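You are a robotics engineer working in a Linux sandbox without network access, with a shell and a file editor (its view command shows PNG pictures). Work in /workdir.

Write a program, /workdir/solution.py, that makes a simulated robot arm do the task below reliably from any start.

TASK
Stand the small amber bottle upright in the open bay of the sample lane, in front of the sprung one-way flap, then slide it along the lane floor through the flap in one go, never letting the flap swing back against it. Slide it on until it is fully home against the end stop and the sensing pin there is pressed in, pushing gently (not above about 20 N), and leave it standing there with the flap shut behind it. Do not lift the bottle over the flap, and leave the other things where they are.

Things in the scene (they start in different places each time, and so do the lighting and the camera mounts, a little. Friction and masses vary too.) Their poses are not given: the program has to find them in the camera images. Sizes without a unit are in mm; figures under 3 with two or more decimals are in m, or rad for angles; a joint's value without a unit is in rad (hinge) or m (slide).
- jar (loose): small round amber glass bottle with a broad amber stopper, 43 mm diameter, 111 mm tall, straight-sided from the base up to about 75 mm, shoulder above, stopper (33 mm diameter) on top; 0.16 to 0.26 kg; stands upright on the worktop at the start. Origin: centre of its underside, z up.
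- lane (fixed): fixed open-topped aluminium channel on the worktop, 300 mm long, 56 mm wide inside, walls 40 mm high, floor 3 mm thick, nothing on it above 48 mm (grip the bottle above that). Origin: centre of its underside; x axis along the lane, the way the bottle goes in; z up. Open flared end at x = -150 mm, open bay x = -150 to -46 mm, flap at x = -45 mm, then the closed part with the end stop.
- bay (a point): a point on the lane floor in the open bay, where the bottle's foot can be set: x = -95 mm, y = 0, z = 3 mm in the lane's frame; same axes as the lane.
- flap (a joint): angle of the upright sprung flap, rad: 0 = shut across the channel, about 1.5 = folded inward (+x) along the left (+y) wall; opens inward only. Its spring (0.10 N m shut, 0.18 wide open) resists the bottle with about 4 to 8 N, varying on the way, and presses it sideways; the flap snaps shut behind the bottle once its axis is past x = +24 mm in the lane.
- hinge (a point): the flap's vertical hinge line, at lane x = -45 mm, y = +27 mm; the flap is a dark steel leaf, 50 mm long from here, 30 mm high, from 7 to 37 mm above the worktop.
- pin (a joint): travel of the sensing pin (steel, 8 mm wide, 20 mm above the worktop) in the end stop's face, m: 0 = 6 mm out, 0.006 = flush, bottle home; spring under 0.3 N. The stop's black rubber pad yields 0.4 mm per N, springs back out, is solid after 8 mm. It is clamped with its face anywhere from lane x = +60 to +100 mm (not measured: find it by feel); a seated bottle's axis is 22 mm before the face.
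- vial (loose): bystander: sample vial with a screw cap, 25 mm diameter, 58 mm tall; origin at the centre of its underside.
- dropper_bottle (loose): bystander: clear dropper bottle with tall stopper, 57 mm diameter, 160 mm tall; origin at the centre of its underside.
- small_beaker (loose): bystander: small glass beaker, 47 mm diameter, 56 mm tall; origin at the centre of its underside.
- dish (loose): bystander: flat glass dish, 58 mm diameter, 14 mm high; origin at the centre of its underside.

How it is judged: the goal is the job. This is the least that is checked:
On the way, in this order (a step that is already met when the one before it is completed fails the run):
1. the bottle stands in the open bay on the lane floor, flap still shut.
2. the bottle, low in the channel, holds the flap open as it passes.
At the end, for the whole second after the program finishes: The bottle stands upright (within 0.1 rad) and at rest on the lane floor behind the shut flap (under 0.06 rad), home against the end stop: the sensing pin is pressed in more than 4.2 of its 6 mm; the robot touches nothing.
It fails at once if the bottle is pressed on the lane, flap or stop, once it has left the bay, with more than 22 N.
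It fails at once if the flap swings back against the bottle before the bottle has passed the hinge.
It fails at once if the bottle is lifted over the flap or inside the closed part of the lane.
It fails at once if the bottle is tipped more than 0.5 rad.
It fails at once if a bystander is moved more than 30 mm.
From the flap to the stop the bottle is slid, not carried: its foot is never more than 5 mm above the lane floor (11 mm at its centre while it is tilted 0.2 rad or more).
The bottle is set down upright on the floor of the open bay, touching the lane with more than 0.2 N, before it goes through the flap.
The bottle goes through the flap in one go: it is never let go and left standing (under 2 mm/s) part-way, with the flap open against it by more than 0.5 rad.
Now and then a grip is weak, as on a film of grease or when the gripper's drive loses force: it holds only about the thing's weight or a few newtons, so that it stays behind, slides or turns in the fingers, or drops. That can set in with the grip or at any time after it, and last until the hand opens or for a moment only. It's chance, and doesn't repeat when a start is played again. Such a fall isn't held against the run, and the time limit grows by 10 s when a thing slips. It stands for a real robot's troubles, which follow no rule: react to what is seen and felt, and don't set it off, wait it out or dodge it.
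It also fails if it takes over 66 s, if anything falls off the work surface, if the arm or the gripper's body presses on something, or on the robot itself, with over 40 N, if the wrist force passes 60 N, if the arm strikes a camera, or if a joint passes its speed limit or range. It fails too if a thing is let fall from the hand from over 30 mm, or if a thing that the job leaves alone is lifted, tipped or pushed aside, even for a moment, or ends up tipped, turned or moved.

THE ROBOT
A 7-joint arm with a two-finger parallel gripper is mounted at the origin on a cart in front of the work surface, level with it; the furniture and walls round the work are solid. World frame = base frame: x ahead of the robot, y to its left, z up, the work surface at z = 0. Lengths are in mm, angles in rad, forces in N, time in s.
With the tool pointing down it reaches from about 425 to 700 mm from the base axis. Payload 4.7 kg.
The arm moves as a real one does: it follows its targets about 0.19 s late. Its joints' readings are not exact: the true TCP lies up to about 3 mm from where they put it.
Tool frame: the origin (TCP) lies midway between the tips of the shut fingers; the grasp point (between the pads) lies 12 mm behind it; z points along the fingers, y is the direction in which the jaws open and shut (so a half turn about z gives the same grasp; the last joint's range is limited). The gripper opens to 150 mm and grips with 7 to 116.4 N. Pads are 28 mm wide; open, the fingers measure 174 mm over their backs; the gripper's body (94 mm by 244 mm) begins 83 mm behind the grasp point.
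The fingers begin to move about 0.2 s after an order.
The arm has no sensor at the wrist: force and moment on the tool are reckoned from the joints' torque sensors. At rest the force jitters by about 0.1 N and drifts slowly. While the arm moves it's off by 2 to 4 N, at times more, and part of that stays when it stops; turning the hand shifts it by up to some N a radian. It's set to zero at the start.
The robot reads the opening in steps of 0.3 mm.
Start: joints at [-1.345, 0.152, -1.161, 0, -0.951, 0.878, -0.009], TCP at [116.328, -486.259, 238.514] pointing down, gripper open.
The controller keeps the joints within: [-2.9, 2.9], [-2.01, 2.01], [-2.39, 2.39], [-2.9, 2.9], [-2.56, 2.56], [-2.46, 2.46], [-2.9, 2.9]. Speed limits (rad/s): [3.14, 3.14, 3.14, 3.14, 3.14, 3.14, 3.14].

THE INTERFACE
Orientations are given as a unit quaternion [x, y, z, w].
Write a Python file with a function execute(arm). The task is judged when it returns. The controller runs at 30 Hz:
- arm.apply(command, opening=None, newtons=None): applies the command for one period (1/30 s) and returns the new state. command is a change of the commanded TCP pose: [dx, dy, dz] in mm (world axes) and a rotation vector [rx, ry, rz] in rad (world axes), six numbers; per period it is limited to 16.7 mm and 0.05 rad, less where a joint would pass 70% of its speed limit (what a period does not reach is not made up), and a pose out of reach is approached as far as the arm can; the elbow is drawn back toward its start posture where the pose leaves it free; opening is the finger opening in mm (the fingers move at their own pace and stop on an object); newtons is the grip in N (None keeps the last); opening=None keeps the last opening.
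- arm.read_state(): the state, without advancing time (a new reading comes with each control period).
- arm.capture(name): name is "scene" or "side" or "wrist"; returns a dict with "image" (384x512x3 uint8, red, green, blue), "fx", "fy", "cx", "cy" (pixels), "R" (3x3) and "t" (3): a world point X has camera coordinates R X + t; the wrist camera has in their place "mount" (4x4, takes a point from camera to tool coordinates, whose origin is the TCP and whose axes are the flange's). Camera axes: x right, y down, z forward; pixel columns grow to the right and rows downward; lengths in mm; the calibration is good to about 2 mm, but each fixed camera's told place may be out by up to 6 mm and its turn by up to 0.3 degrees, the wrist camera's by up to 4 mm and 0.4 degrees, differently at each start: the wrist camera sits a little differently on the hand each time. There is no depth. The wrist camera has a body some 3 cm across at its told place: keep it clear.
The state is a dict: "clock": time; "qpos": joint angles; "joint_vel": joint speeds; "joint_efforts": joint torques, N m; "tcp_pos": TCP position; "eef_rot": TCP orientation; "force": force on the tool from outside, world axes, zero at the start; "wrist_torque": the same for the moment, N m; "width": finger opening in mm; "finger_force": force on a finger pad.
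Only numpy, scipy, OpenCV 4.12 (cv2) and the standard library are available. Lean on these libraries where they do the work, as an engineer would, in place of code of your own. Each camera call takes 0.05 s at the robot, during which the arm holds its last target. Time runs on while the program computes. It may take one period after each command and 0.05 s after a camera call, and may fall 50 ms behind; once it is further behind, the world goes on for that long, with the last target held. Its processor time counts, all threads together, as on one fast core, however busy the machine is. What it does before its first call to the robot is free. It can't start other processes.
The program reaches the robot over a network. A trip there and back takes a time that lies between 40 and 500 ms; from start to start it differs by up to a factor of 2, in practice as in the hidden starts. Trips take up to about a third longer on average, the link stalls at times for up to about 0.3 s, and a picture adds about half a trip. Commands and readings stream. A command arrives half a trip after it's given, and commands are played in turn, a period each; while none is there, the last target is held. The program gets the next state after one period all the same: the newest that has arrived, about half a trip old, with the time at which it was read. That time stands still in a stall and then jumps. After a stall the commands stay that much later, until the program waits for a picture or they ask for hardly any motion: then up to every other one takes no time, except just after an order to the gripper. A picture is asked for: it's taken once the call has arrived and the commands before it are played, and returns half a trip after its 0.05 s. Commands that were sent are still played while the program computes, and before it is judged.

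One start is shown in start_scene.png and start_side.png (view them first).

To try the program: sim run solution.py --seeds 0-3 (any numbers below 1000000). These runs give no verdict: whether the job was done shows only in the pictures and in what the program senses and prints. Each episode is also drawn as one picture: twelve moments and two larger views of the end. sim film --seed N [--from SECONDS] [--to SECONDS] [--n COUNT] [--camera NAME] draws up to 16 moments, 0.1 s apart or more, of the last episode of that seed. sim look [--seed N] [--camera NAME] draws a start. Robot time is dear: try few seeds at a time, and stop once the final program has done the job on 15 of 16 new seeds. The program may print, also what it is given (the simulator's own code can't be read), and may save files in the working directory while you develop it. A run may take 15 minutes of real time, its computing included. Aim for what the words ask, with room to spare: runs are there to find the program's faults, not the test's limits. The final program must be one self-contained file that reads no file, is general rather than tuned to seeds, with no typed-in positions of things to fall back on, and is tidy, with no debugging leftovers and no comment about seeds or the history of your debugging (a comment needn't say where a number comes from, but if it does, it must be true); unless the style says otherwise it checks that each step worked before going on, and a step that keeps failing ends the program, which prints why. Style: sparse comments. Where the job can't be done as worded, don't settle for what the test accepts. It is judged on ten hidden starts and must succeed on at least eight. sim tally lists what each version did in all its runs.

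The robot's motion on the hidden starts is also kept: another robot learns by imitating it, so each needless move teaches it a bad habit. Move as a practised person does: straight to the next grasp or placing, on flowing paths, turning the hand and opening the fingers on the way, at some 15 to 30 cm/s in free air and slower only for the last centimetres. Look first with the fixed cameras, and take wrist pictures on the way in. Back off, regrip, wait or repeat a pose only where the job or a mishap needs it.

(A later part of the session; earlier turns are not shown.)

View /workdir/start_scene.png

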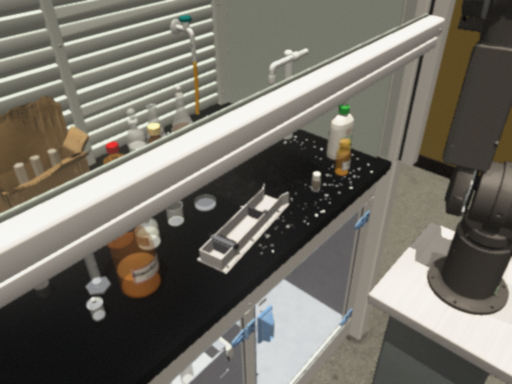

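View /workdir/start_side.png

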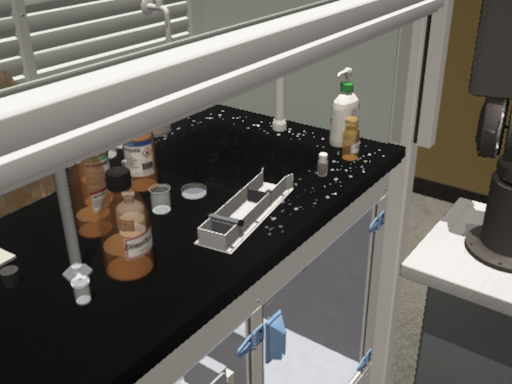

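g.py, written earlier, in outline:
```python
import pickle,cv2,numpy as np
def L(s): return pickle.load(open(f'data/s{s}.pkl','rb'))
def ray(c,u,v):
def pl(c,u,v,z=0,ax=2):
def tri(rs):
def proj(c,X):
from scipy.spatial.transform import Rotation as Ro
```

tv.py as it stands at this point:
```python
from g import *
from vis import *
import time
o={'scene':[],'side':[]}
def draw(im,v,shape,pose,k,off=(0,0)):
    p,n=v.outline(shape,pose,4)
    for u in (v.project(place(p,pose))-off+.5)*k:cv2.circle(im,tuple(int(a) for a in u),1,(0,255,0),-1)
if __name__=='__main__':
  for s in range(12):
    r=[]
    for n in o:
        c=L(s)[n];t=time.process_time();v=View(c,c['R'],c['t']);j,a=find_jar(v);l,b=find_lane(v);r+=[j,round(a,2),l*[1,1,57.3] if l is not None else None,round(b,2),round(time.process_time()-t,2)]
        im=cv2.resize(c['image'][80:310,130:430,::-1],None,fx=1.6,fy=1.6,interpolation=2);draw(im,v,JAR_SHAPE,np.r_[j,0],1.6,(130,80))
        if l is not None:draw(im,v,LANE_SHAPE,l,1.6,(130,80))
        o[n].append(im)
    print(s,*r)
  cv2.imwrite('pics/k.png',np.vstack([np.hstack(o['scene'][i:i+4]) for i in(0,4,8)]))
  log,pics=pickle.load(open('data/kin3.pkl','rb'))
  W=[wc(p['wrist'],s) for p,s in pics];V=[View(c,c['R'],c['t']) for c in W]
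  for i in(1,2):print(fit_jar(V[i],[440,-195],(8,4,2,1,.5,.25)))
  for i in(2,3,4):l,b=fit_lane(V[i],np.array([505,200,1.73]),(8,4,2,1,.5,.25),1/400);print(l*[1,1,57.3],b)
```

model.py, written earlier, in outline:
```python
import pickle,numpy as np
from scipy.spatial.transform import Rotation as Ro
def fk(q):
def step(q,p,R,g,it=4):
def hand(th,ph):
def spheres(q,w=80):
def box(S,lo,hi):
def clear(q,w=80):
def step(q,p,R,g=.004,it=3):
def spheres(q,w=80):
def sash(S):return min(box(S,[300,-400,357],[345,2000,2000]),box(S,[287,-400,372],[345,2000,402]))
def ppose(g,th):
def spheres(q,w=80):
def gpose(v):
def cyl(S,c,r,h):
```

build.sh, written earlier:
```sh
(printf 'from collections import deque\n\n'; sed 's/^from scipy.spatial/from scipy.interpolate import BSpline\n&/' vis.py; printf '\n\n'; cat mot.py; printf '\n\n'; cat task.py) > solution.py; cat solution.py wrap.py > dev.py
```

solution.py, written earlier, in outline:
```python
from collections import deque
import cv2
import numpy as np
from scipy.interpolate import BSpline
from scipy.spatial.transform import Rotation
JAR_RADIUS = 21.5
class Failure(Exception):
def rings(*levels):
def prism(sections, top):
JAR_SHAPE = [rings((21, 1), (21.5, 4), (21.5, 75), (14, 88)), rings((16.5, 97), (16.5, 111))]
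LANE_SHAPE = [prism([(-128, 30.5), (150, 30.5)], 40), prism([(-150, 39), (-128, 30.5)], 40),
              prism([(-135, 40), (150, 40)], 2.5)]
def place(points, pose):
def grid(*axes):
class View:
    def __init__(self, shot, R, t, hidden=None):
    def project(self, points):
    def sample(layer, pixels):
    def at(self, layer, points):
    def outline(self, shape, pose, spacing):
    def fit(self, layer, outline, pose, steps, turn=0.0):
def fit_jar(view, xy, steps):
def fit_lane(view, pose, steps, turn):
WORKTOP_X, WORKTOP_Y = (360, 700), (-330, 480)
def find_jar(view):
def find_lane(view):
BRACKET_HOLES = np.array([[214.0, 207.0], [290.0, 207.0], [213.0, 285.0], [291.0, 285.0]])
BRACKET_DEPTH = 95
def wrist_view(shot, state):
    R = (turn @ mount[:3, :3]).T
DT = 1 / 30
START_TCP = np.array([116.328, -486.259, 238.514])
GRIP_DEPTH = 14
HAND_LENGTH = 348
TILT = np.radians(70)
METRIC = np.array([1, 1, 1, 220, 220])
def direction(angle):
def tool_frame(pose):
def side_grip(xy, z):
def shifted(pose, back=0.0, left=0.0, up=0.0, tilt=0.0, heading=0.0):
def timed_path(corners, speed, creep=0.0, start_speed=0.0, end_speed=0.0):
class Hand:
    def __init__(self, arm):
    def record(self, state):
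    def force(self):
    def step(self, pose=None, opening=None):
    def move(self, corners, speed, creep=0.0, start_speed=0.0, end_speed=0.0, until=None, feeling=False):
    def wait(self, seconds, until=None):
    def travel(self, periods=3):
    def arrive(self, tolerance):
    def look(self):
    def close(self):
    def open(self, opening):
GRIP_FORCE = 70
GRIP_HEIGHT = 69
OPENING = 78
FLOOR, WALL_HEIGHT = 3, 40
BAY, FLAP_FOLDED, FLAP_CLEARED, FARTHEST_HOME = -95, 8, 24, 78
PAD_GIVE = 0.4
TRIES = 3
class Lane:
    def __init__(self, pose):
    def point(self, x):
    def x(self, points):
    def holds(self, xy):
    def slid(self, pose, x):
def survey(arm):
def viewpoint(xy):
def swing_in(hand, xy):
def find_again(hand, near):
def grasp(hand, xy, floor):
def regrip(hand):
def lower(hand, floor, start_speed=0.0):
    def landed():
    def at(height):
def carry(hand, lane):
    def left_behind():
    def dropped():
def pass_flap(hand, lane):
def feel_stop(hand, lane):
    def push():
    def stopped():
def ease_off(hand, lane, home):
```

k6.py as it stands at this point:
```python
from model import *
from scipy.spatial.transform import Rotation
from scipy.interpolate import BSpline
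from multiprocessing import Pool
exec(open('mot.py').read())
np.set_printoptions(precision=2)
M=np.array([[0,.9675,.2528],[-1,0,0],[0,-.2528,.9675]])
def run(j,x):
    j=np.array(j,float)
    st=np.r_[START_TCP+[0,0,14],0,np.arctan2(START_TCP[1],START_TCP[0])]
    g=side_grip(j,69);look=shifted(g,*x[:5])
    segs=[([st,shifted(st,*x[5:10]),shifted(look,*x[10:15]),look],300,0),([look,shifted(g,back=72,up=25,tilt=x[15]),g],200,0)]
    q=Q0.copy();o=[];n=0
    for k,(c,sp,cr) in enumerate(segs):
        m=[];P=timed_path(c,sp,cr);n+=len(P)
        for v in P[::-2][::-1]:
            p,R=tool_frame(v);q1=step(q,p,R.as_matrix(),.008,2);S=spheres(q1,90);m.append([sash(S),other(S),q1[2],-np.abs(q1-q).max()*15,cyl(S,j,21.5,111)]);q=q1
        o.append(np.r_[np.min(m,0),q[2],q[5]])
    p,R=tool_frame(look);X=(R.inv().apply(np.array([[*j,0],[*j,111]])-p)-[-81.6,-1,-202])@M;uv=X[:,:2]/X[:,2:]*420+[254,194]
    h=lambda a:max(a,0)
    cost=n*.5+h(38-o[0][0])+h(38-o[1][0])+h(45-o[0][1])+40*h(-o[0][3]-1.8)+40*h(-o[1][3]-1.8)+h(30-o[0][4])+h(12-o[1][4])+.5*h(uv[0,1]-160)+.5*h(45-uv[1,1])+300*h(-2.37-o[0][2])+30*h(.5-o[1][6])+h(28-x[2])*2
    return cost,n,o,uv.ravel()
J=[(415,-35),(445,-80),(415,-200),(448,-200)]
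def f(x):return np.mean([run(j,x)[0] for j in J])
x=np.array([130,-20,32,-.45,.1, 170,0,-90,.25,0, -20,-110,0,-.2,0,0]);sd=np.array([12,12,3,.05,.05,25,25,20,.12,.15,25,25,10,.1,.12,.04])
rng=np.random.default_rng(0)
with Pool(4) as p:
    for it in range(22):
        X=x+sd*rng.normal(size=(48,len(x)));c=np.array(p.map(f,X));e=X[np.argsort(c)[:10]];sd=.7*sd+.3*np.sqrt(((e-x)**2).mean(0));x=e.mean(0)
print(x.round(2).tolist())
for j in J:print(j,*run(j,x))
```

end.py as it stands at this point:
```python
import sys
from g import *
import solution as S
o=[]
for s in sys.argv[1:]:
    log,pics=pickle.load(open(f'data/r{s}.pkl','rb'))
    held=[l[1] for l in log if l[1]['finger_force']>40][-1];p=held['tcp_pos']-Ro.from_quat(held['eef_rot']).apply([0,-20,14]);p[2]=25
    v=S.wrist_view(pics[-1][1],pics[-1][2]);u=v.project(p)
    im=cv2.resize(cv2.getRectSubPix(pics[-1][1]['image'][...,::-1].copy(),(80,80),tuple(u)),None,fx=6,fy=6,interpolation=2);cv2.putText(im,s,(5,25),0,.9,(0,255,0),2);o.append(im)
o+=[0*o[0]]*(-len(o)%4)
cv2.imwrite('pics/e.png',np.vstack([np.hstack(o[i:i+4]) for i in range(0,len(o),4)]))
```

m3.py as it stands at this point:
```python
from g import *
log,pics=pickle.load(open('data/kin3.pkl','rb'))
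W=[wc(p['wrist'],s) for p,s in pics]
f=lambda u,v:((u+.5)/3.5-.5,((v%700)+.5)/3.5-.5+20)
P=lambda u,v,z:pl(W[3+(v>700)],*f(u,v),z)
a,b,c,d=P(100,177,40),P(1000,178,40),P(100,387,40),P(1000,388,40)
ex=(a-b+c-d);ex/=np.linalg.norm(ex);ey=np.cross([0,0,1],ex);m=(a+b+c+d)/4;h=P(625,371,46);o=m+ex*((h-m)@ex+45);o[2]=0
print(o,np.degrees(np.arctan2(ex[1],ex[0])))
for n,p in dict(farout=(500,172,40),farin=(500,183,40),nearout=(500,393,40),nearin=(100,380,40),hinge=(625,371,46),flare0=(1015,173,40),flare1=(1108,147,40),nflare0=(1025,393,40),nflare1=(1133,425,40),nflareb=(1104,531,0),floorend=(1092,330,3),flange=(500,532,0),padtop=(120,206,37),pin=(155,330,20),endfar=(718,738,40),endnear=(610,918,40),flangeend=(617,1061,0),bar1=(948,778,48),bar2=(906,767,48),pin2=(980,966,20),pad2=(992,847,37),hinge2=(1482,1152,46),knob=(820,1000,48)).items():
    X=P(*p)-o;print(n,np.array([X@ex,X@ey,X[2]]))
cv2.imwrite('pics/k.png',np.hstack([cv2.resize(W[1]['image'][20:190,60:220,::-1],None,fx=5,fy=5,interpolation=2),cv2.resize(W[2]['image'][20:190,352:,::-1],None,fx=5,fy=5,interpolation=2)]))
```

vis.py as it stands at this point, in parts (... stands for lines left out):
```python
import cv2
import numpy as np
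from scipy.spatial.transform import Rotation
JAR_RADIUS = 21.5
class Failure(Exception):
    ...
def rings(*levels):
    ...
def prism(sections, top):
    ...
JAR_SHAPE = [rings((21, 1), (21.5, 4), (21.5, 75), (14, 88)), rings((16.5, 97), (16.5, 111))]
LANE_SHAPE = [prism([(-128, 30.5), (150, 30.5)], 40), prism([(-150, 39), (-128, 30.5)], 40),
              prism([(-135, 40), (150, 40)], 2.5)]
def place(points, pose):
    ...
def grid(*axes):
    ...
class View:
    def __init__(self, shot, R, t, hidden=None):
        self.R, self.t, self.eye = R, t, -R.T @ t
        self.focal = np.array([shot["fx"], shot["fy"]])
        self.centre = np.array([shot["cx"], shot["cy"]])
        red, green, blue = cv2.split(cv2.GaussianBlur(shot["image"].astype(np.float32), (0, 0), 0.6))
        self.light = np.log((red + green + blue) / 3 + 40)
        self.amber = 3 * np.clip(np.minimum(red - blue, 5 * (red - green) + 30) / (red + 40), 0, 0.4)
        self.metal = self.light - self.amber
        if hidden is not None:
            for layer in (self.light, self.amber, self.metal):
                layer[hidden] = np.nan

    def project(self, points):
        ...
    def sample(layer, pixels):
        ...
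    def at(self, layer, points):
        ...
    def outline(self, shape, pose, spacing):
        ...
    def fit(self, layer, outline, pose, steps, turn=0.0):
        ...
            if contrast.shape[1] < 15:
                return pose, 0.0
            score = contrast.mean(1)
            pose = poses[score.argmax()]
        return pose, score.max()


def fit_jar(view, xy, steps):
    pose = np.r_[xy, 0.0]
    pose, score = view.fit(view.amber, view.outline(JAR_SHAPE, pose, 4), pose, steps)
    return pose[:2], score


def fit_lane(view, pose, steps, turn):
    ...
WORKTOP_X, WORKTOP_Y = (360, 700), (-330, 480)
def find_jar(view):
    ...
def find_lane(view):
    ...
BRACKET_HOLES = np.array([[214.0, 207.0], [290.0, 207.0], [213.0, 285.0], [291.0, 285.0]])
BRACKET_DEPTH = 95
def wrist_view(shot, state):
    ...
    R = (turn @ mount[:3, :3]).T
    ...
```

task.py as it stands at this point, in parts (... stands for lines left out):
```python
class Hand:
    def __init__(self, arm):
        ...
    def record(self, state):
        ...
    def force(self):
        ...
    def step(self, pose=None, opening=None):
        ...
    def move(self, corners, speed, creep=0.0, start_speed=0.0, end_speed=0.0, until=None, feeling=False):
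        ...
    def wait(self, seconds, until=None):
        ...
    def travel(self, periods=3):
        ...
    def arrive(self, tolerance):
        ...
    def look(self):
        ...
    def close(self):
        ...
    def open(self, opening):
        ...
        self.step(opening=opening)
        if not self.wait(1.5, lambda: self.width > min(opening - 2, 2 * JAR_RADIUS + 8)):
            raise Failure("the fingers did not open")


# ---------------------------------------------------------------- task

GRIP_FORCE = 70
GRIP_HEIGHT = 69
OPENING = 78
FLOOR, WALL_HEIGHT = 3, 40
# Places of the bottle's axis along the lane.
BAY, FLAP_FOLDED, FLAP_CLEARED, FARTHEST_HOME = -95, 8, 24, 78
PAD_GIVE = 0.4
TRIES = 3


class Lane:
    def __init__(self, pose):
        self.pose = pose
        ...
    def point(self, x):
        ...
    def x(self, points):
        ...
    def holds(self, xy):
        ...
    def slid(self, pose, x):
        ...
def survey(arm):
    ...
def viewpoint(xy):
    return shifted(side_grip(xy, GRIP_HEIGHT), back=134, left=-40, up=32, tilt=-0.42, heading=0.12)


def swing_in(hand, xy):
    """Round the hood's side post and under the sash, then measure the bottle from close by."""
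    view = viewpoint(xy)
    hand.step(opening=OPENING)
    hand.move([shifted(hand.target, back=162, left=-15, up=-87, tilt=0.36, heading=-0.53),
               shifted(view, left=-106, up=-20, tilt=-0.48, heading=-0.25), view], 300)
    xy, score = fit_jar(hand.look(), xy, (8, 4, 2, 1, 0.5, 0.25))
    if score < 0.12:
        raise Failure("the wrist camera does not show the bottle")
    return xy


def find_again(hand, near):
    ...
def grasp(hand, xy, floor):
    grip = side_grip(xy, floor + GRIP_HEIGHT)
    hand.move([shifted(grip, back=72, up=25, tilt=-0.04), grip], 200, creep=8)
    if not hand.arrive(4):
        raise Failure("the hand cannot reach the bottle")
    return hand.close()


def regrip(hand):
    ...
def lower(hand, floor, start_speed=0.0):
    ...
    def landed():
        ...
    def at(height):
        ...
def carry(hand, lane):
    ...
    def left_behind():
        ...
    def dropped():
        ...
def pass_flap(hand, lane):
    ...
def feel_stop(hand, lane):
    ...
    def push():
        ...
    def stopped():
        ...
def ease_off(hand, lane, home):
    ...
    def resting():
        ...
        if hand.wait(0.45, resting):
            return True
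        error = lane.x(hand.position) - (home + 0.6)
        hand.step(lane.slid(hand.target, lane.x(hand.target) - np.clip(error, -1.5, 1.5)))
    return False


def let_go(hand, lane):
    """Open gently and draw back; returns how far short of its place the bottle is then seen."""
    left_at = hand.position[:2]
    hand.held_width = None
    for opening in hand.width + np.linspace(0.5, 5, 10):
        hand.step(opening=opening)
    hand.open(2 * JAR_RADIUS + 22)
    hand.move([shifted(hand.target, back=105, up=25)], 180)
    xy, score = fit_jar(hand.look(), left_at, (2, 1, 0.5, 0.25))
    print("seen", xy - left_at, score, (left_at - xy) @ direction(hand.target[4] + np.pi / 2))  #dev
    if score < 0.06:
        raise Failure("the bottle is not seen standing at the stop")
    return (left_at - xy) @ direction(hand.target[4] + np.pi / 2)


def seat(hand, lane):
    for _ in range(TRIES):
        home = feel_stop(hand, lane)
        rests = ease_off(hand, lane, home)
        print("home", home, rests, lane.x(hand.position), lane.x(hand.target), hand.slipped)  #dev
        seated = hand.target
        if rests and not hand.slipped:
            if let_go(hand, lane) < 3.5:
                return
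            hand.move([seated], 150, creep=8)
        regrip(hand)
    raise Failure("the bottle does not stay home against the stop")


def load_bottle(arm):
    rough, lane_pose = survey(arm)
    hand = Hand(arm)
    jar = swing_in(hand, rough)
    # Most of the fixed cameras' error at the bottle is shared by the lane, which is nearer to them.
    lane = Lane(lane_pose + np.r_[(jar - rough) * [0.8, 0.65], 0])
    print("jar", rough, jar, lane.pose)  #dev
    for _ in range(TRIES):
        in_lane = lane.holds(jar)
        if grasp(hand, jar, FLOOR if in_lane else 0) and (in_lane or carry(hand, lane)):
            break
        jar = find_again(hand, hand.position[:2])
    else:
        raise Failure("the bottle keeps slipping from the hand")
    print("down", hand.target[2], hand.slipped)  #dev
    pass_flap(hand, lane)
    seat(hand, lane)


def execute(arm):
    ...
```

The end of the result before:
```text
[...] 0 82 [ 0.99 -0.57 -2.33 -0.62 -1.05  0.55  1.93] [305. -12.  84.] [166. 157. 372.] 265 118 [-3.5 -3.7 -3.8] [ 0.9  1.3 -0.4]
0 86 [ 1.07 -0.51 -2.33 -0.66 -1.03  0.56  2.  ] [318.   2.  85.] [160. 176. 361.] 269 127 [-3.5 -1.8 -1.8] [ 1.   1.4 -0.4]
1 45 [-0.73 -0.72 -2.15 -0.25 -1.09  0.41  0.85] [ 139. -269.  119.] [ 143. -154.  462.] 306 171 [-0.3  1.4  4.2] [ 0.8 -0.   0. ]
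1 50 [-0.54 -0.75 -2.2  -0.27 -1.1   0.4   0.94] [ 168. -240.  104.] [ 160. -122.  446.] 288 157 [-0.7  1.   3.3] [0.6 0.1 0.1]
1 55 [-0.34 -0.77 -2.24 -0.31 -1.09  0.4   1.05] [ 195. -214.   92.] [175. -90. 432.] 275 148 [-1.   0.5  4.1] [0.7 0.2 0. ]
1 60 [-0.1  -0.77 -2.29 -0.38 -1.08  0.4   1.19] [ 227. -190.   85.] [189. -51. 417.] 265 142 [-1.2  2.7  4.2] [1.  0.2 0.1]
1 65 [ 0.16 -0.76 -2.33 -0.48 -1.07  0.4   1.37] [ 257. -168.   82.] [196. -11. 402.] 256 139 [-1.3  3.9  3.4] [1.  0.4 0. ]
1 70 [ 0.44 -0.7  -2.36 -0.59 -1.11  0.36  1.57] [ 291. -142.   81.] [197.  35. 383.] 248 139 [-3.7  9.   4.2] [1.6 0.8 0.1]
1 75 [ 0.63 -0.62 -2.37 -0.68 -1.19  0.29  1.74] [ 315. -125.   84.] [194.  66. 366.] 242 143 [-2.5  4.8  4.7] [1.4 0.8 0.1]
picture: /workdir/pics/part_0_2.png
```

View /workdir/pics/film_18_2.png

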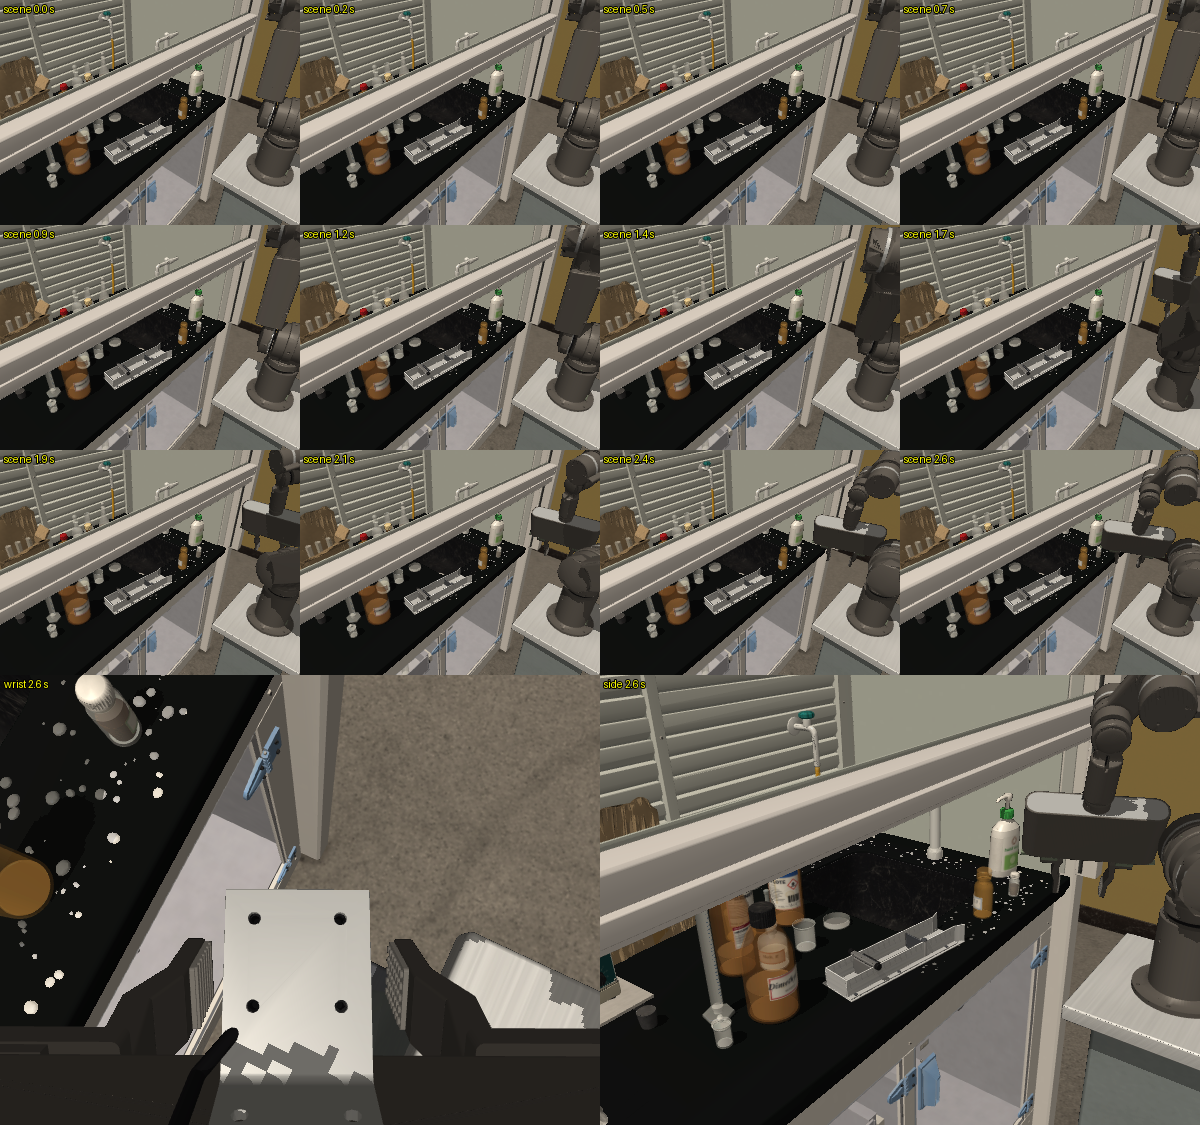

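```bash
cd /workdir; cat >> model.py <<'E'
def selfc(S):return cyl(S,[0,0],86,335)
E
python3 - <<'E'
s=open('k6.py').read()
s=s.replace("cyl(S,j,21.5,111)]","cyl(S,j,21.5,111),selfc(S)]").replace("o[1][6])","o[1][7])+1.5*h(38-o[0][5])")
s=s.replace("shifted(look,*x[10:15]),look]","shifted(x[16]*st+(1-x[16])*look,*x[10:15]),look]")
s=s.replace("J=[(415,-35)","J=[(412,-28)")
a=s.index("x=np.array([130");b=s.index("rng=")
s=s[:a]+"x=np.array([134,-40,32,-.42,.12, 160,0,-87,.3,-.3, 40,-10,-50,-.25,0,-.04,.25]);sd=np.array([6,10,2,.04,.05,25,25,20,.12,.15,30,25,15,.1,.15,.03,.1])\n"+s[b:]
s=s.replace("range(22)","range(45)")
open('k6.py','w').write(s)
E
OMP_NUM_THREADS=1 python3 k6.py
cat > chk.py <<'E'
import sys
from g import *
import solution as S
from tv import draw
np.set_printoptions(precision=1)
o=[]
for s in sys.argv[1:]:
    log,pics=pickle.load(open(f'data/r{s}.pkl','rb'))
    F=[S.View(p[1],p[1]['R'],p[1]['t']) for p in pics[:2]];J=[S.find_jar(v)[0] for v in F];Ln=[S.find_lane(v)[0] for v in F]
    v=S.wrist_view(*pics[2][1:3]);j=S.fit_jar(v,np.mean(J,0),(8,4,2,1,.5,.25))[0];c=wc(*pics[2][1:3]);sh=c['R']@v.eye+c['t']
    im=cv2.resize(pics[2][1]['image'][:220,130:310,::-1],None,fx=3,fy=3,interpolation=2);draw(im,v,S.JAR_SHAPE,np.r_[j,0],3,(130,0))
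    v=S.wrist_view(*pics[-1][1:3]);l,sc=S.fit_lane(v,np.mean(Ln,0),(6,3,1.5,.7,.3),1/500)
    held=[l[1] for l in log if l[1]['finger_force']>40][-1];p=held['tcp_pos']-Ro.from_quat(held['eef_rot']).apply([0,0,14])
    j2,s2=S.fit_jar(v,p[:2],(4,2,1,.5,.25));La=S.Lane(l)
    print(s,'shift',sh,'jar',*(J-j),'lane',*((Ln-l)*[1,1,57.3]),round(sc,2),'end jar-hand',j2-p[:2],'in lane',La.x(j2).round(1),((j2-l[:2])@La.across).round(1),round(s2,2))
    im2=cv2.resize(pics[-1][1]['image'][:220,60:,::-1],None,fx=3,fy=3,interpolation=2);draw(im2,v,S.JAR_SHAPE,np.r_[j2,0],3,(60,0));draw(im2,v,S.LANE_SHAPE,l,3,(60,0));o.append(np.hstack([im,im2]))
cv2.imwrite('pics/k.png',np.vstack(o))
E
python3 chk.py 0 1
```

View /workdir/pics/k.png

```text
[118.47, -29.05, 30.13, -0.49, 0.3, 140.42, -33.98, -77.33, 0.35, -0.2, -20.43, 42.14, -66.95, -0.1, 0.06, -0.17, 0.23]
(412, -28) 66.75735567937997 127 [array([50.94, 53.24, -2.38, -1.76, 46.88, 40.03, -2.37,  0.51]), array([ 52.38, 212.39,  -2.37,  -0.94,  14.5 ,  43.45,  -2.29,   0.68])] [261.57 156.08 264.58  54.67]
(445, -80) 65.59675825385048 124 [array([43.26, 53.47, -2.38, -1.52, 56.37, 68.99, -2.38,  0.26]), array([ 43.56, 151.01,  -2.38,  -1.03,  14.5 ,  70.52,  -2.33,   0.51])] [261.57 156.08 264.58  54.67]
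(415, -200) 69.68444852541984 116 [array([43.74, 49.36, -2.38, -1.78, 49.1 , 53.52, -2.38, -0.07]), array([43.72, 66.06, -2.38, -1.2 , 14.5 , 54.08, -2.36,  0.23])] [261.57 156.08 264.58  54.67]
(448, -200) 76.81768837994424 117 [array([40.62, 46.49, -2.38, -1.52, 62.23, 57.27, -2.38, -0.19]), array([36.21, 62.67, -2.38, -1.64, 14.5 , 57.58, -2.37,  0.07])] [261.57 156.08 264.58  54.67]
Traceback (most recent call last):
  File "/workdir/chk.py", line 12, in <module>
    v=S.wrist_view(*pics[-1][1:3]);l,sc=S.fit_lane(v,np.mean(Ln,0),(6,3,1.5,.7,.3),1/500)
  File "/workdir/solution.py", line 169, in wrist_view
    mount = shot["mount"]
            ~~~~^^^^^^^^^
KeyError: 'mount'
```

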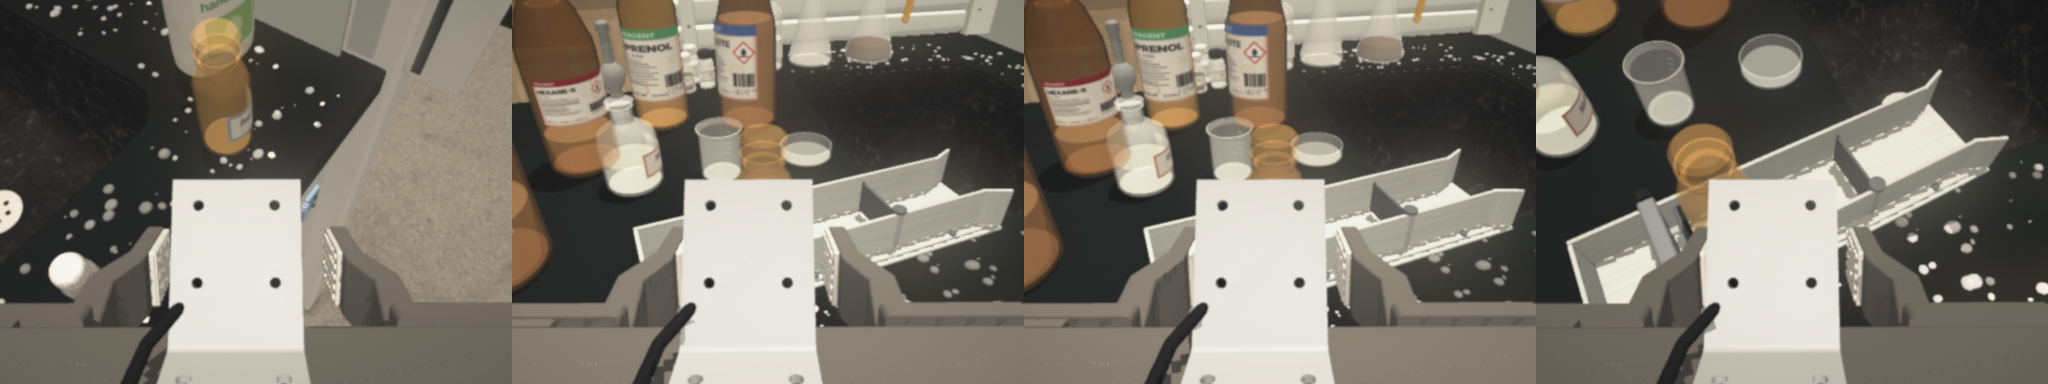

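```bash
cd /workdir; sed -i "s/^    F=\[/    pics=pics[:2]+[p for p in pics if p[0]=='wrist']\n&/" chk.py; python3 chk.py 0 1
```

View /workdir/pics/k.png

```text
0 shift [-0.9 -0.2 -0. ] jar [-5.2  0.5] [-7.2 19.5] lane [-3.8  2.4 -1.1] [-8.2 16.2 -0.5] 0.46 end jar-hand [ 1.8 -3.8] in lane 69.0 -1.1 0.43
1 shift [ 3.6  0.5 -0. ] jar [-3.  12.8] [-5.   1.8] lane [5.3 3.5 0.2] [ 2.9 -2.1 -0. ] 0.29 end jar-hand [-5.8  0.5] in lane 52.5 -0.7 0.45
```

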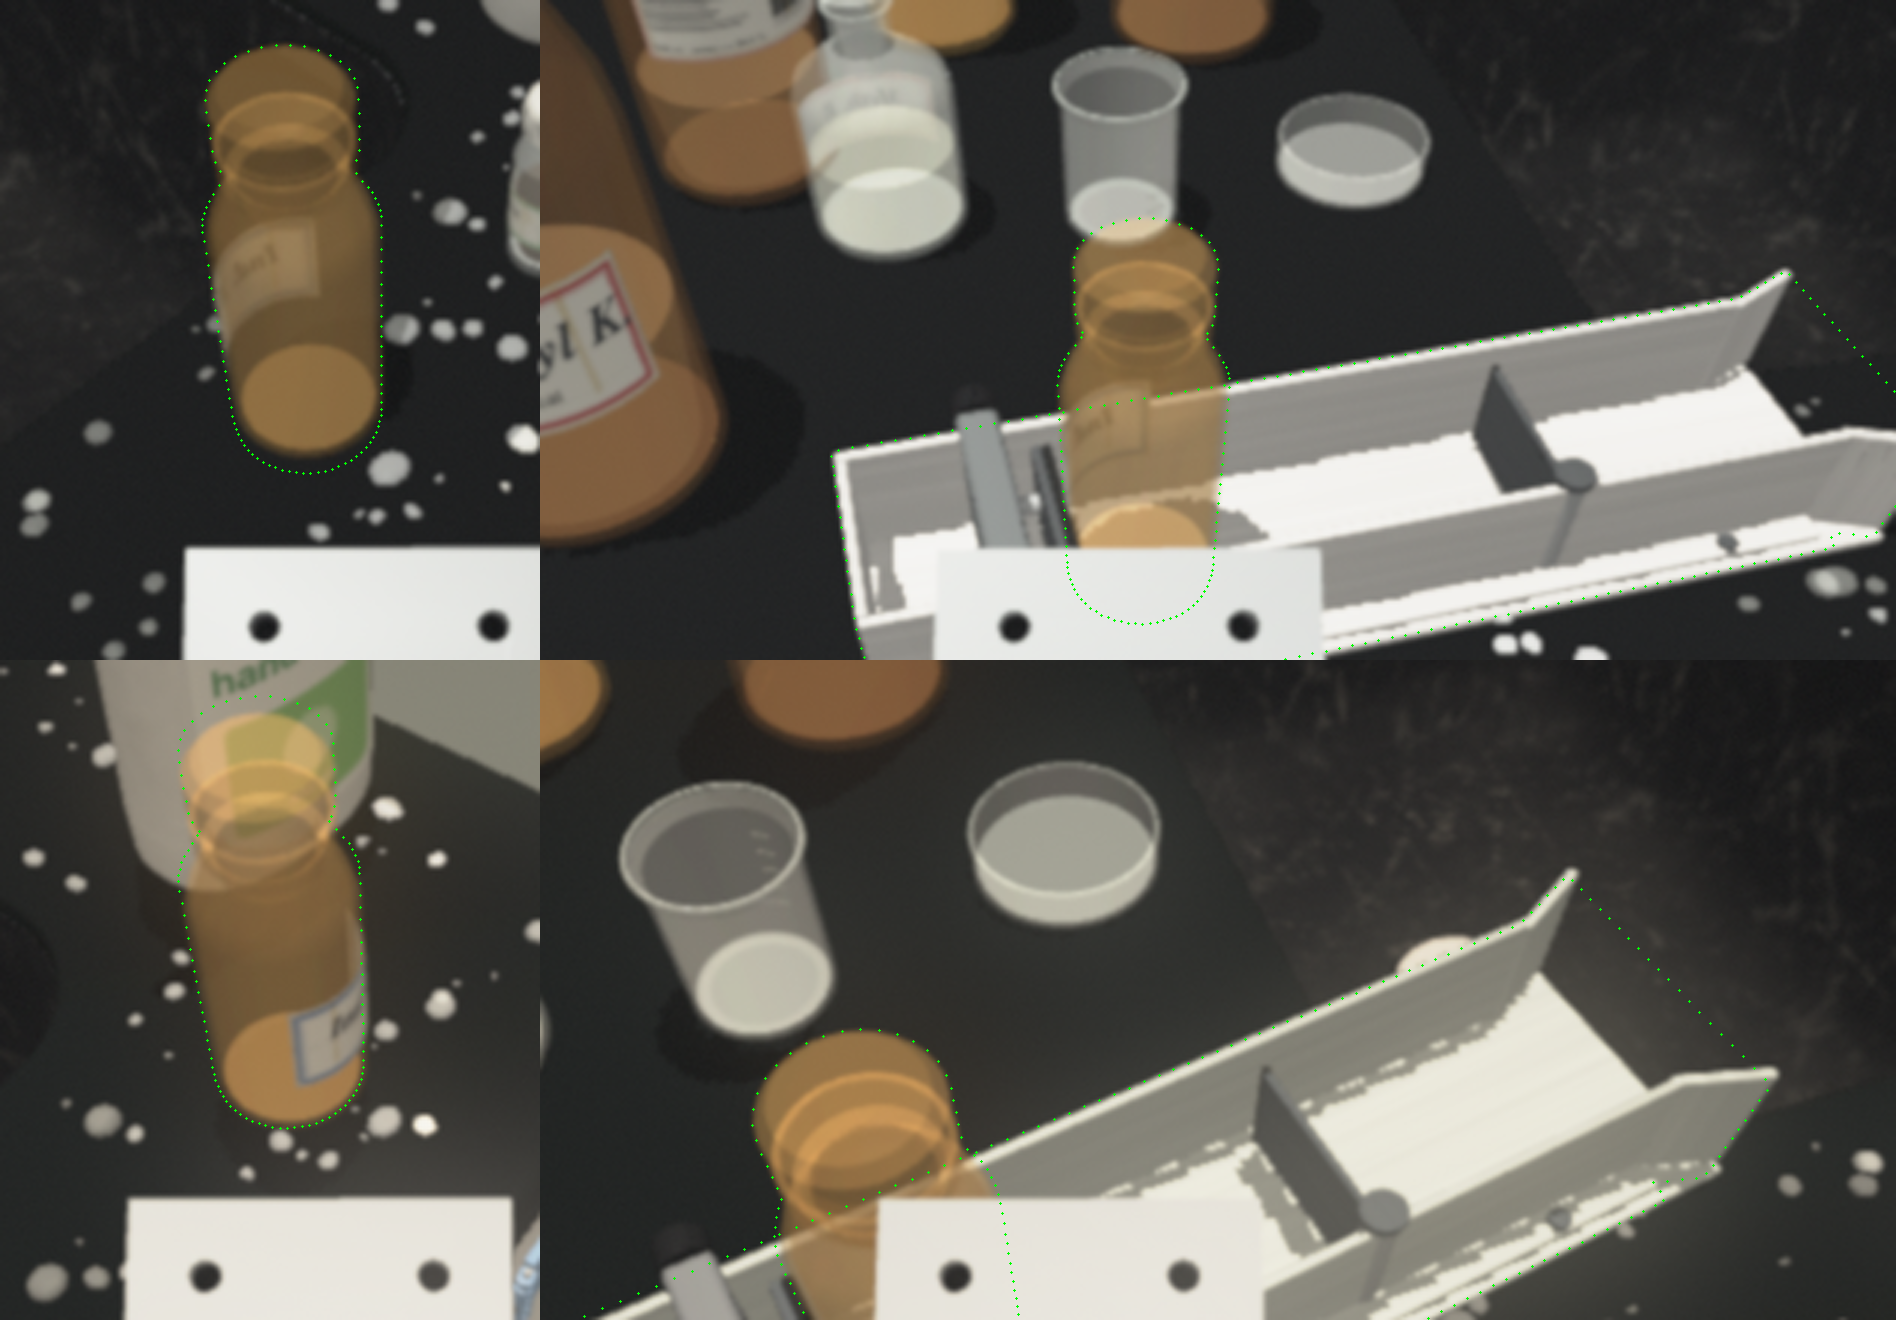

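```bash
cd /workdir; cat > shp.py <<'E'
from g import *
import solution as S
from tv import draw
from scipy.optimize import minimize
_,pk=pickle.load(open('data/kin3.pkl','rb'));R={s:pickle.load(open(f'data/r{s}.pkl','rb'))[1] for s in(0,1)}
V=[S.wrist_view(pk[i][0]['wrist'],pk[i][1]) for i in(1,2)]+[S.wrist_view(*R[1][2][1:3]),S.wrist_view(*R[0][2][1:3])]
def shape(x):return [S.rings((x[0],x[1]),(x[2],12),(x[2],x[3]),(14,88)),S.rings((x[4],97),(x[5],x[6]))]
def f(x,d):
    t=0
    for v,p in zip(V,[x[7:9]]*3+[x[9:11]]):
        p=np.r_[p,0];P,n=v.outline(shape(x),p,4);u=v.project(S.place(P,p))[None];t+=np.nanmean(np.tanh(np.clip(v.sample(v.amber,u-d*n)-v.sample(v.amber,u+d*n),-.2,9)))
    return -t
x=np.array([20,3,21,74,16,16,110,437,-207,445,-78.])
for d in(2.5,1.5):x=minimize(f,x,args=(d,),method='Powell',options=dict(maxfev=1500)).x;print(x,f(x,d))
for v,p in zip(V,[x[7:9]]*3+[x[9:11]]):print(S.fit_jar(v,p,(2,1,.5,.25)),end=' ');o=S.JAR_SHAPE;S.JAR_SHAPE=shape(x);print(S.fit_jar(v,p,(2,1,.5,.25)));S.JAR_SHAPE=o
S.JAR_SHAPE=shape(x);o=[]
for s,p in((1,x[7:9]),(0,x[9:11])):
    for k in(0,1):
        c=R[s][k][1];v=S.View(c,c['R'],c['t']);j=S.find_jar(v)[0];print(s,k,j-p);u=v.project(np.r_[j,55]).astype(int)-[22,35]
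        im=cv2.resize(c['image'][u[1]:u[1]+70,u[0]:u[0]+44,::-1],None,fx=10,fy=10,interpolation=2);draw(im,v,S.JAR_SHAPE,np.r_[j,0],10,u);o.append(im)
cv2.imwrite('pics/k.png',np.hstack(o))
def top(v,x0,x1,y0,y1):
    xs,ys=np.arange(x0,x1),np.arange(y0,y1);t=v.at(v.light,S.grid(xs,ys,[0]).reshape(len(xs),-1,3));t=np.nan_to_num(t,nan=np.nanmedian(t));return cv2.GaussianBlur(t,(0,0),2)-cv2.GaussianBlur(t,(0,0),8)
W=[S.wrist_view(p['wrist'],s) for p,s in pk]
for w,box in[(W[1],(375,410,-200,-150)),(W[2],(425,490,-30,20)),(W[2],(425,490,-160,-90)),(W[3],(425,455,110,190))]:
    for k in(0,1):
        c=R[1][k][1];v=S.View(c,c['R'],c['t']);m=cv2.matchTemplate(top(v,*(np.array(box)+[-20,20,-20,20])),top(w,*box),cv2.TM_CCOEFF_NORMED);print(box,k,np.array(np.unravel_index(m.argmax(),m.shape))-20,m.max())
E
OMP_NUM_THREADS=1 python3 shp.py
```

View /workdir/pics/k.png

```text
[  21.2    4.8   20.9   71.5   17.3   14.4  109.6  433.1 -206.2  447.1  -78. ] -2.2910118
[  21.4    4.8   20.9   71.4   17.3   14.9  109.6  432.6 -206.   447.   -77.9] -1.7375355
(array([ 432.1, -206. ]), np.float32(0.30674136)) (array([ 430.9, -205.7]), np.float32(0.41238636))
(array([ 433.9, -208. ]), np.float32(0.23938838)) (array([ 432.6, -206.2]), np.float32(0.32824126))
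(array([ 438.1, -209. ]), np.float32(0.25708142)) (array([ 436.4, -207.5]), np.float32(0.35457912))
(array([447.5, -78.6]), np.float32(0.3700404)) (array([447. , -77.9]), np.float32(0.48844028))
1 0 [ 0.4 13. ]
1 1 [-1.6  3. ]
0 0 [-9.   4.9]
0 1 [-12.   24.9]
(375, 410, -200, -150) 0 [-5 20] 0.42761618
(375, 410, -200, -150) 1 [ 4 -6] 0.5926851
(425, 490, -30, 20) 0 [7 5] 0.7703347
(425, 490, -30, 20) 1 [ 5 -3] 0.8152753
(425, 490, -160, -90) 0 [4 4] 0.33072942
(425, 490, -160, -90) 1 [ 2 -5] 0.3652547
(425, 455, 110, 190) 0 [5 6] 0.6769547
(425, 455, 110, 190) 1 [3 0] 0.7143632
```

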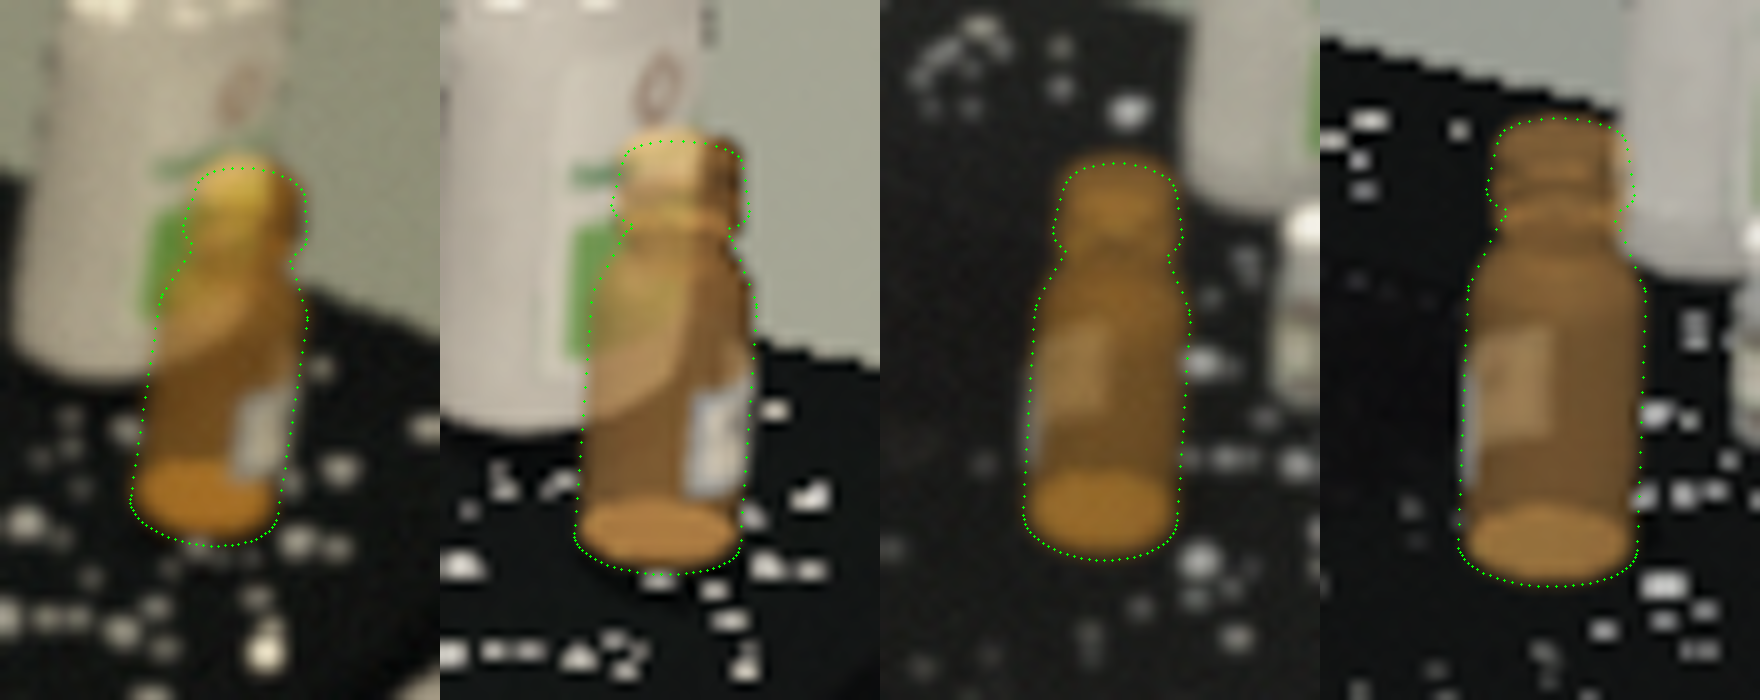

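```bash
cd /workdir; python3 - <<'E'
s=open('vis.py').read()
s=s.replace("self.amber = 3 * np.clip(np.minimum(red - blue, 5 * (red - green) + 30) / (red + 40), 0, 0.4)","self.amber = np.clip(np.minimum(red - blue, 4 * (red - green) + 40), 0, 90) / 60")
open('vis.py','w').write(s)
s=open('task.py').read()
s=s.replace("back=134, left=-40, up=32, tilt=-0.42, heading=0.12","back=118, left=-29, up=31, tilt=-0.49, heading=0.3")
s=s.replace("""back=162, left=-15, up=-87, tilt=0.36, heading=-0.53),
               shifted(view, left=-106, up=-20, tilt=-0.48, heading=-0.25), view], 300)""","""back=140, left=-34, up=-77, tilt=0.35, heading=-0.2),
               shifted(0.23 * hand.target + 0.77 * view, back=-20, left=42, up=-67, tilt=-0.1, heading=0.06),
               view], 300)""")
s=s.replace("Round the hood's side post and under the sash,","Pass between the hood's side post and the arm's own shoulder,")
s=s.replace("up=25, tilt=-0.04","up=25, tilt=-0.17").replace("GRIP_FORCE = 70","GRIP_FORCE = 90")
a=s.index("def let_go");b=s.index("def load_bottle")
s=s[:a]+'''def let_go(hand, lane):
    hand.held_width = None
    for opening in hand.width + np.linspace(0.5, 5, 10):
        hand.step(opening=opening)
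    hand.open(2 * JAR_RADIUS + 22)
    facing = np.r_[hand.target[:4], lane.pose[2] - np.pi / 2 - 0.22]
    hand.move([shifted(hand.target, back=72, up=25, tilt=-0.1), shifted(facing, back=120, up=33, tilt=-0.4)], 220)


def gap_to_pad(view, lane, home):
    pose, lane_score = fit_lane(view, lane.pose, (6, 3, 1.5, 0.7, 0.3), 1 / 500)
    xy, jar_score = fit_jar(view, lane.point(home), (4, 2, 1, 0.5, 0.25), FLOOR)
    if min(lane_score, jar_score) < 0.1:
        raise Failure("the bottle is not seen standing in the lane")
    xs = Lane(pose).x(lane.point(home)) + HOME_OFFSET + np.arange(-9, 6, 0.25)
    strip = place(grid(xs, np.arange(-20, -7, 2), [PAD_TOP]), pose).reshape(len(xs), -1, 3)
    light = view.at(view.light, strip).mean(1)
    face = xs[3 + np.nan_to_num(light[6:] - light[:-6]).argmax()]
    print("gap", face - HOME_OFFSET - Lane(pose).x(xy), "face", face, "lane err", (lane.point(BAY) - Lane(pose).point(BAY)) @ np.c_[lane.along, lane.across], lane_score, jar_score)  #dev
    return face - HOME_OFFSET - Lane(pose).x(xy)


def seat(hand, lane):
    for _ in range(TRIES):
        home = feel_stop(hand, lane)
        rests = ease_off(hand, lane, home)
        print("home", home, rests, lane.x(hand.position), lane.x(hand.target), hand.slipped)  #dev
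        seated = hand.target
        if not hand.slipped:
            let_go(hand, lane)
            if gap_to_pad(hand.look(), lane, home) < 3:
                return
            hand.move([shifted(seated, back=72, up=25, tilt=-0.1), seated], 200, creep=8)
        regrip(hand)
    raise Failure("the bottle does not stay home against the stop")


'''+s[b:]
s=s.replace("PAD_GIVE = 0.4","HOME_OFFSET, PAD_TOP, PAD_GIVE = 21.5, 37, 0.4")
open('task.py','w').write(s)
s=open('vis.py').read()
s=s.replace("def fit_jar(view, xy, steps):","def fit_jar(view, xy, steps, floor=0):").replace("    pose, score = view.fit(view.amber, view.outline(JAR_SHAPE, pose, 4), pose, steps)","    outline = view.outline([solid + [0, 0, floor] for solid in JAR_SHAPE], pose, 4)\n    pose, score = view.fit(view.amber, outline, pose, steps)")
open('vis.py','w').write(s)
s=open('wrap.py').read();open('wrap.py','w').write(s[:s.index('\n_seat')])
E
sh build.sh; OMP_NUM_THREADS=1 python3 shp.py | head -10
cat > k7.py <<'E'
from model import *
import solution as S
from multiprocessing import Pool
class Arm:
    def __init__(s):s.q=Q0.copy();s.p,s.R=fk(s.q)[:2];s.t=0;s.m=[];s.w=78
    def read_state(s):return dict(clock=s.t,tcp_pos=s.p,eef_rot=Ro.from_matrix(s.R).as_quat(),force=np.array([0,0,9.*(s.p[2]<67 and s.p[1]>30)]),width=s.w,finger_force=90)
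    def apply(s,c,o=None,n=None):
        if o is not None:s.w=max(o,42)
        s.t+=1/30;s.p=s.p+c[:3];s.R=Ro.from_rotvec(c[3:]).as_matrix()@s.R;q=step(s.q,s.p,s.R);X=spheres(q,s.w);s.m.append([sash(X),other(X),selfc(X),-np.abs(q-s.q).max()*30]);s.q=q;return s.read_state()
    def rep(s):m=np.min(s.m,0);s.m=[];return f'{m[0]:3.0f}/{m[1]:3.0f}/{m[2]:3.0f}/{-m[3]:.1f} |'
S.Hand.look=lambda s:0;S.fit_jar=lambda v,xy,st:(xy,1)
def run(a):
    j,l=a;j=np.array(j,float);arm=Arm();h=S.Hand(arm);ln=S.Lane(np.array([*l[:2],np.radians(l[2])]));o=[]
    for f in(lambda:S.swing_in(h,j),lambda:S.grasp(h,j,0),lambda:S.carry(h,ln),lambda:(S.pass_flap(h,ln),h.move([ln.slid(h.target,l[3])],16)),lambda:S.let_go(h,ln)):f();o.append(arm.rep())
    return ' '.join(map(str,[*a,*o]))
J=[(408,-25),(450,-30),(450,-85),(412,-85),(410,-160),(455,-160),(405,-212),(450,-212)]
Ls=[(510,245,75,80),(510,170,105,38),(450,245,105,80),(450,170,75,38),(510,170,75,38),(510,245,105,80),(450,170,105,38),(450,245,75,80)]
for r in Pool(4).map(run,list(zip(J,Ls))+list(zip(J,Ls[::-1]))):print(r)
E
OMP_NUM_THREADS=1 python3 k7.py
```

```text
[  20.4    5.3   20.8   68.    17.    14.3  109.3  433.2 -206.3  447.2  -78.1] -2.3425012
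[  20.4    5.3   20.8   68.    16.9   14.4  109.3  433.2 -206.3  447.4  -78.1] -1.7372328
(array([ 434.5, -206.3]), np.float32(0.27939174)) (array([ 431.5, -205.8]), np.float32(0.39685318))
(array([ 435.2, -209.6]), np.float32(0.2598486)) (array([ 433.2, -207.1]), np.float32(0.3707327))
(array([ 439.2, -210.6]), np.float32(0.27879158)) (array([ 437. , -208.1]), np.float32(0.40088424))
(array([449.4, -79.9]), np.float32(0.2861895)) (array([447.4, -78.1]), np.float32(0.4093239))
1 0 [ 1.8 10.3]
1 1 [-0.2  0.3]
0 0 [-8.4  3.1]
0 1 [-11.4  23.1]
(408, -25) (510, 245, 75, 80)  52/ 53/ 37/1.8 |  53/218/ 41/0.9 |  47/129/ 88/0.7 | 126/ 18/ 72/0.4 |  35/ 18/106/1.2 |
(450, -30) (510, 170, 105, 38)  43/ 53/ 69/1.6 |  43/192/ 72/1.0 |  49/167/ 80/0.7 |  92/ 85/ 74/0.1 |  46/ 85/ 72/2.4 |
(450, -85) (450, 245, 105, 80)  42/ 53/ 69/1.5 |  43/145/ 70/1.1 |  48/132/ 80/0.7 | 126/ 86/ 77/0.1 |  78/ 76/ 92/0.9 |
(412, -85) (450, 170, 75, 38)  47/ 53/ 44/1.7 |  47/168/ 44/1.0 |  47/168/ 82/0.7 | 126/101/ 80/0.1 |  49/101/ 96/0.7 |
(410, -160) (510, 170, 75, 38)  44/ 52/ 58/1.9 |  44/104/ 58/1.0 |  42/104/ 76/0.7 | 116/ 78/ 73/0.1 |  45/ 73/ 87/1.0 |
(455, -160) (510, 245, 105, 80)  38/ 48/ 63/1.5 |  39/ 81/ 63/1.4 |  36/ 81/ 74/0.8 | 118/ 54/ 72/0.1 |  48/ 43/ 91/1.1 |
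(405, -212) (450, 170, 105, 38)  44/ 49/ 54/1.9 |  42/ 58/ 54/1.2 |  34/ 62/ 73/0.8 | 124/112/ 87/0.1 |  70/112/ 64/2.3 |
(450, -212) (450, 245, 75, 80)  41/ 45/ 57/1.5 |  35/ 43/ 57/1.9 |  35/ 43/ 73/0.9 | 126/ 61/ 83/0.1 |  47/ 51/114/0.9 |
(408, -25) (450, 245, 75, 80)  52/ 53/ 37/1.8 |  53/218/ 41/0.9 |  48/151/ 90/0.7 | 126/ 61/ 74/0.1 |  47/ 51/111/0.9 |
(450, -30) (450, 170, 105, 38)  43/ 53/ 69/1.6 |  43/192/ 72/1.0 |  48/176/ 84/0.7 | 116/112/ 81/0.1 |  70/112/ 64/2.5 |
(450, -85) (510, 245, 105, 80)  42/ 53/ 69/1.5 |  43/145/ 70/1.1 |  46/119/ 80/0.7 | 112/ 54/ 72/0.2 |  48/ 43/ 91/1.1 |
(412, -85) (510, 170, 75, 38)  47/ 53/ 44/1.7 |  47/168/ 44/1.0 |  48/168/ 82/0.7 | 112/ 78/ 72/0.2 |  45/ 73/ 86/1.0 |
(410, -160) (450, 170, 75, 38)  44/ 52/ 58/1.9 |  44/104/ 58/1.0 |  43/104/ 76/0.7 | 126/101/ 82/0.1 |  49/101/ 97/0.7 |
(455, -160) (450, 245, 105, 80)  38/ 48/ 63/1.5 |  39/ 81/ 63/1.4 |  37/ 81/ 74/0.8 | 126/ 86/ 80/0.1 |  78/ 76/ 95/0.9 |
(405, -212) (510, 170, 105, 38)  44/ 49/ 54/1.9 |  42/ 58/ 54/1.2 |  34/ 62/ 73/0.8 | 100/ 85/ 78/0.1 |  46/ 85/ 72/2.2 |
(450, -212) (510, 245, 75, 80)  41/ 45/ 57/1.5 |  35/ 43/ 57/1.9 |  34/ 43/ 73/0.9 | 126/ 18/ 73/0.4 |  35/ 18/106/1.2 |
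```

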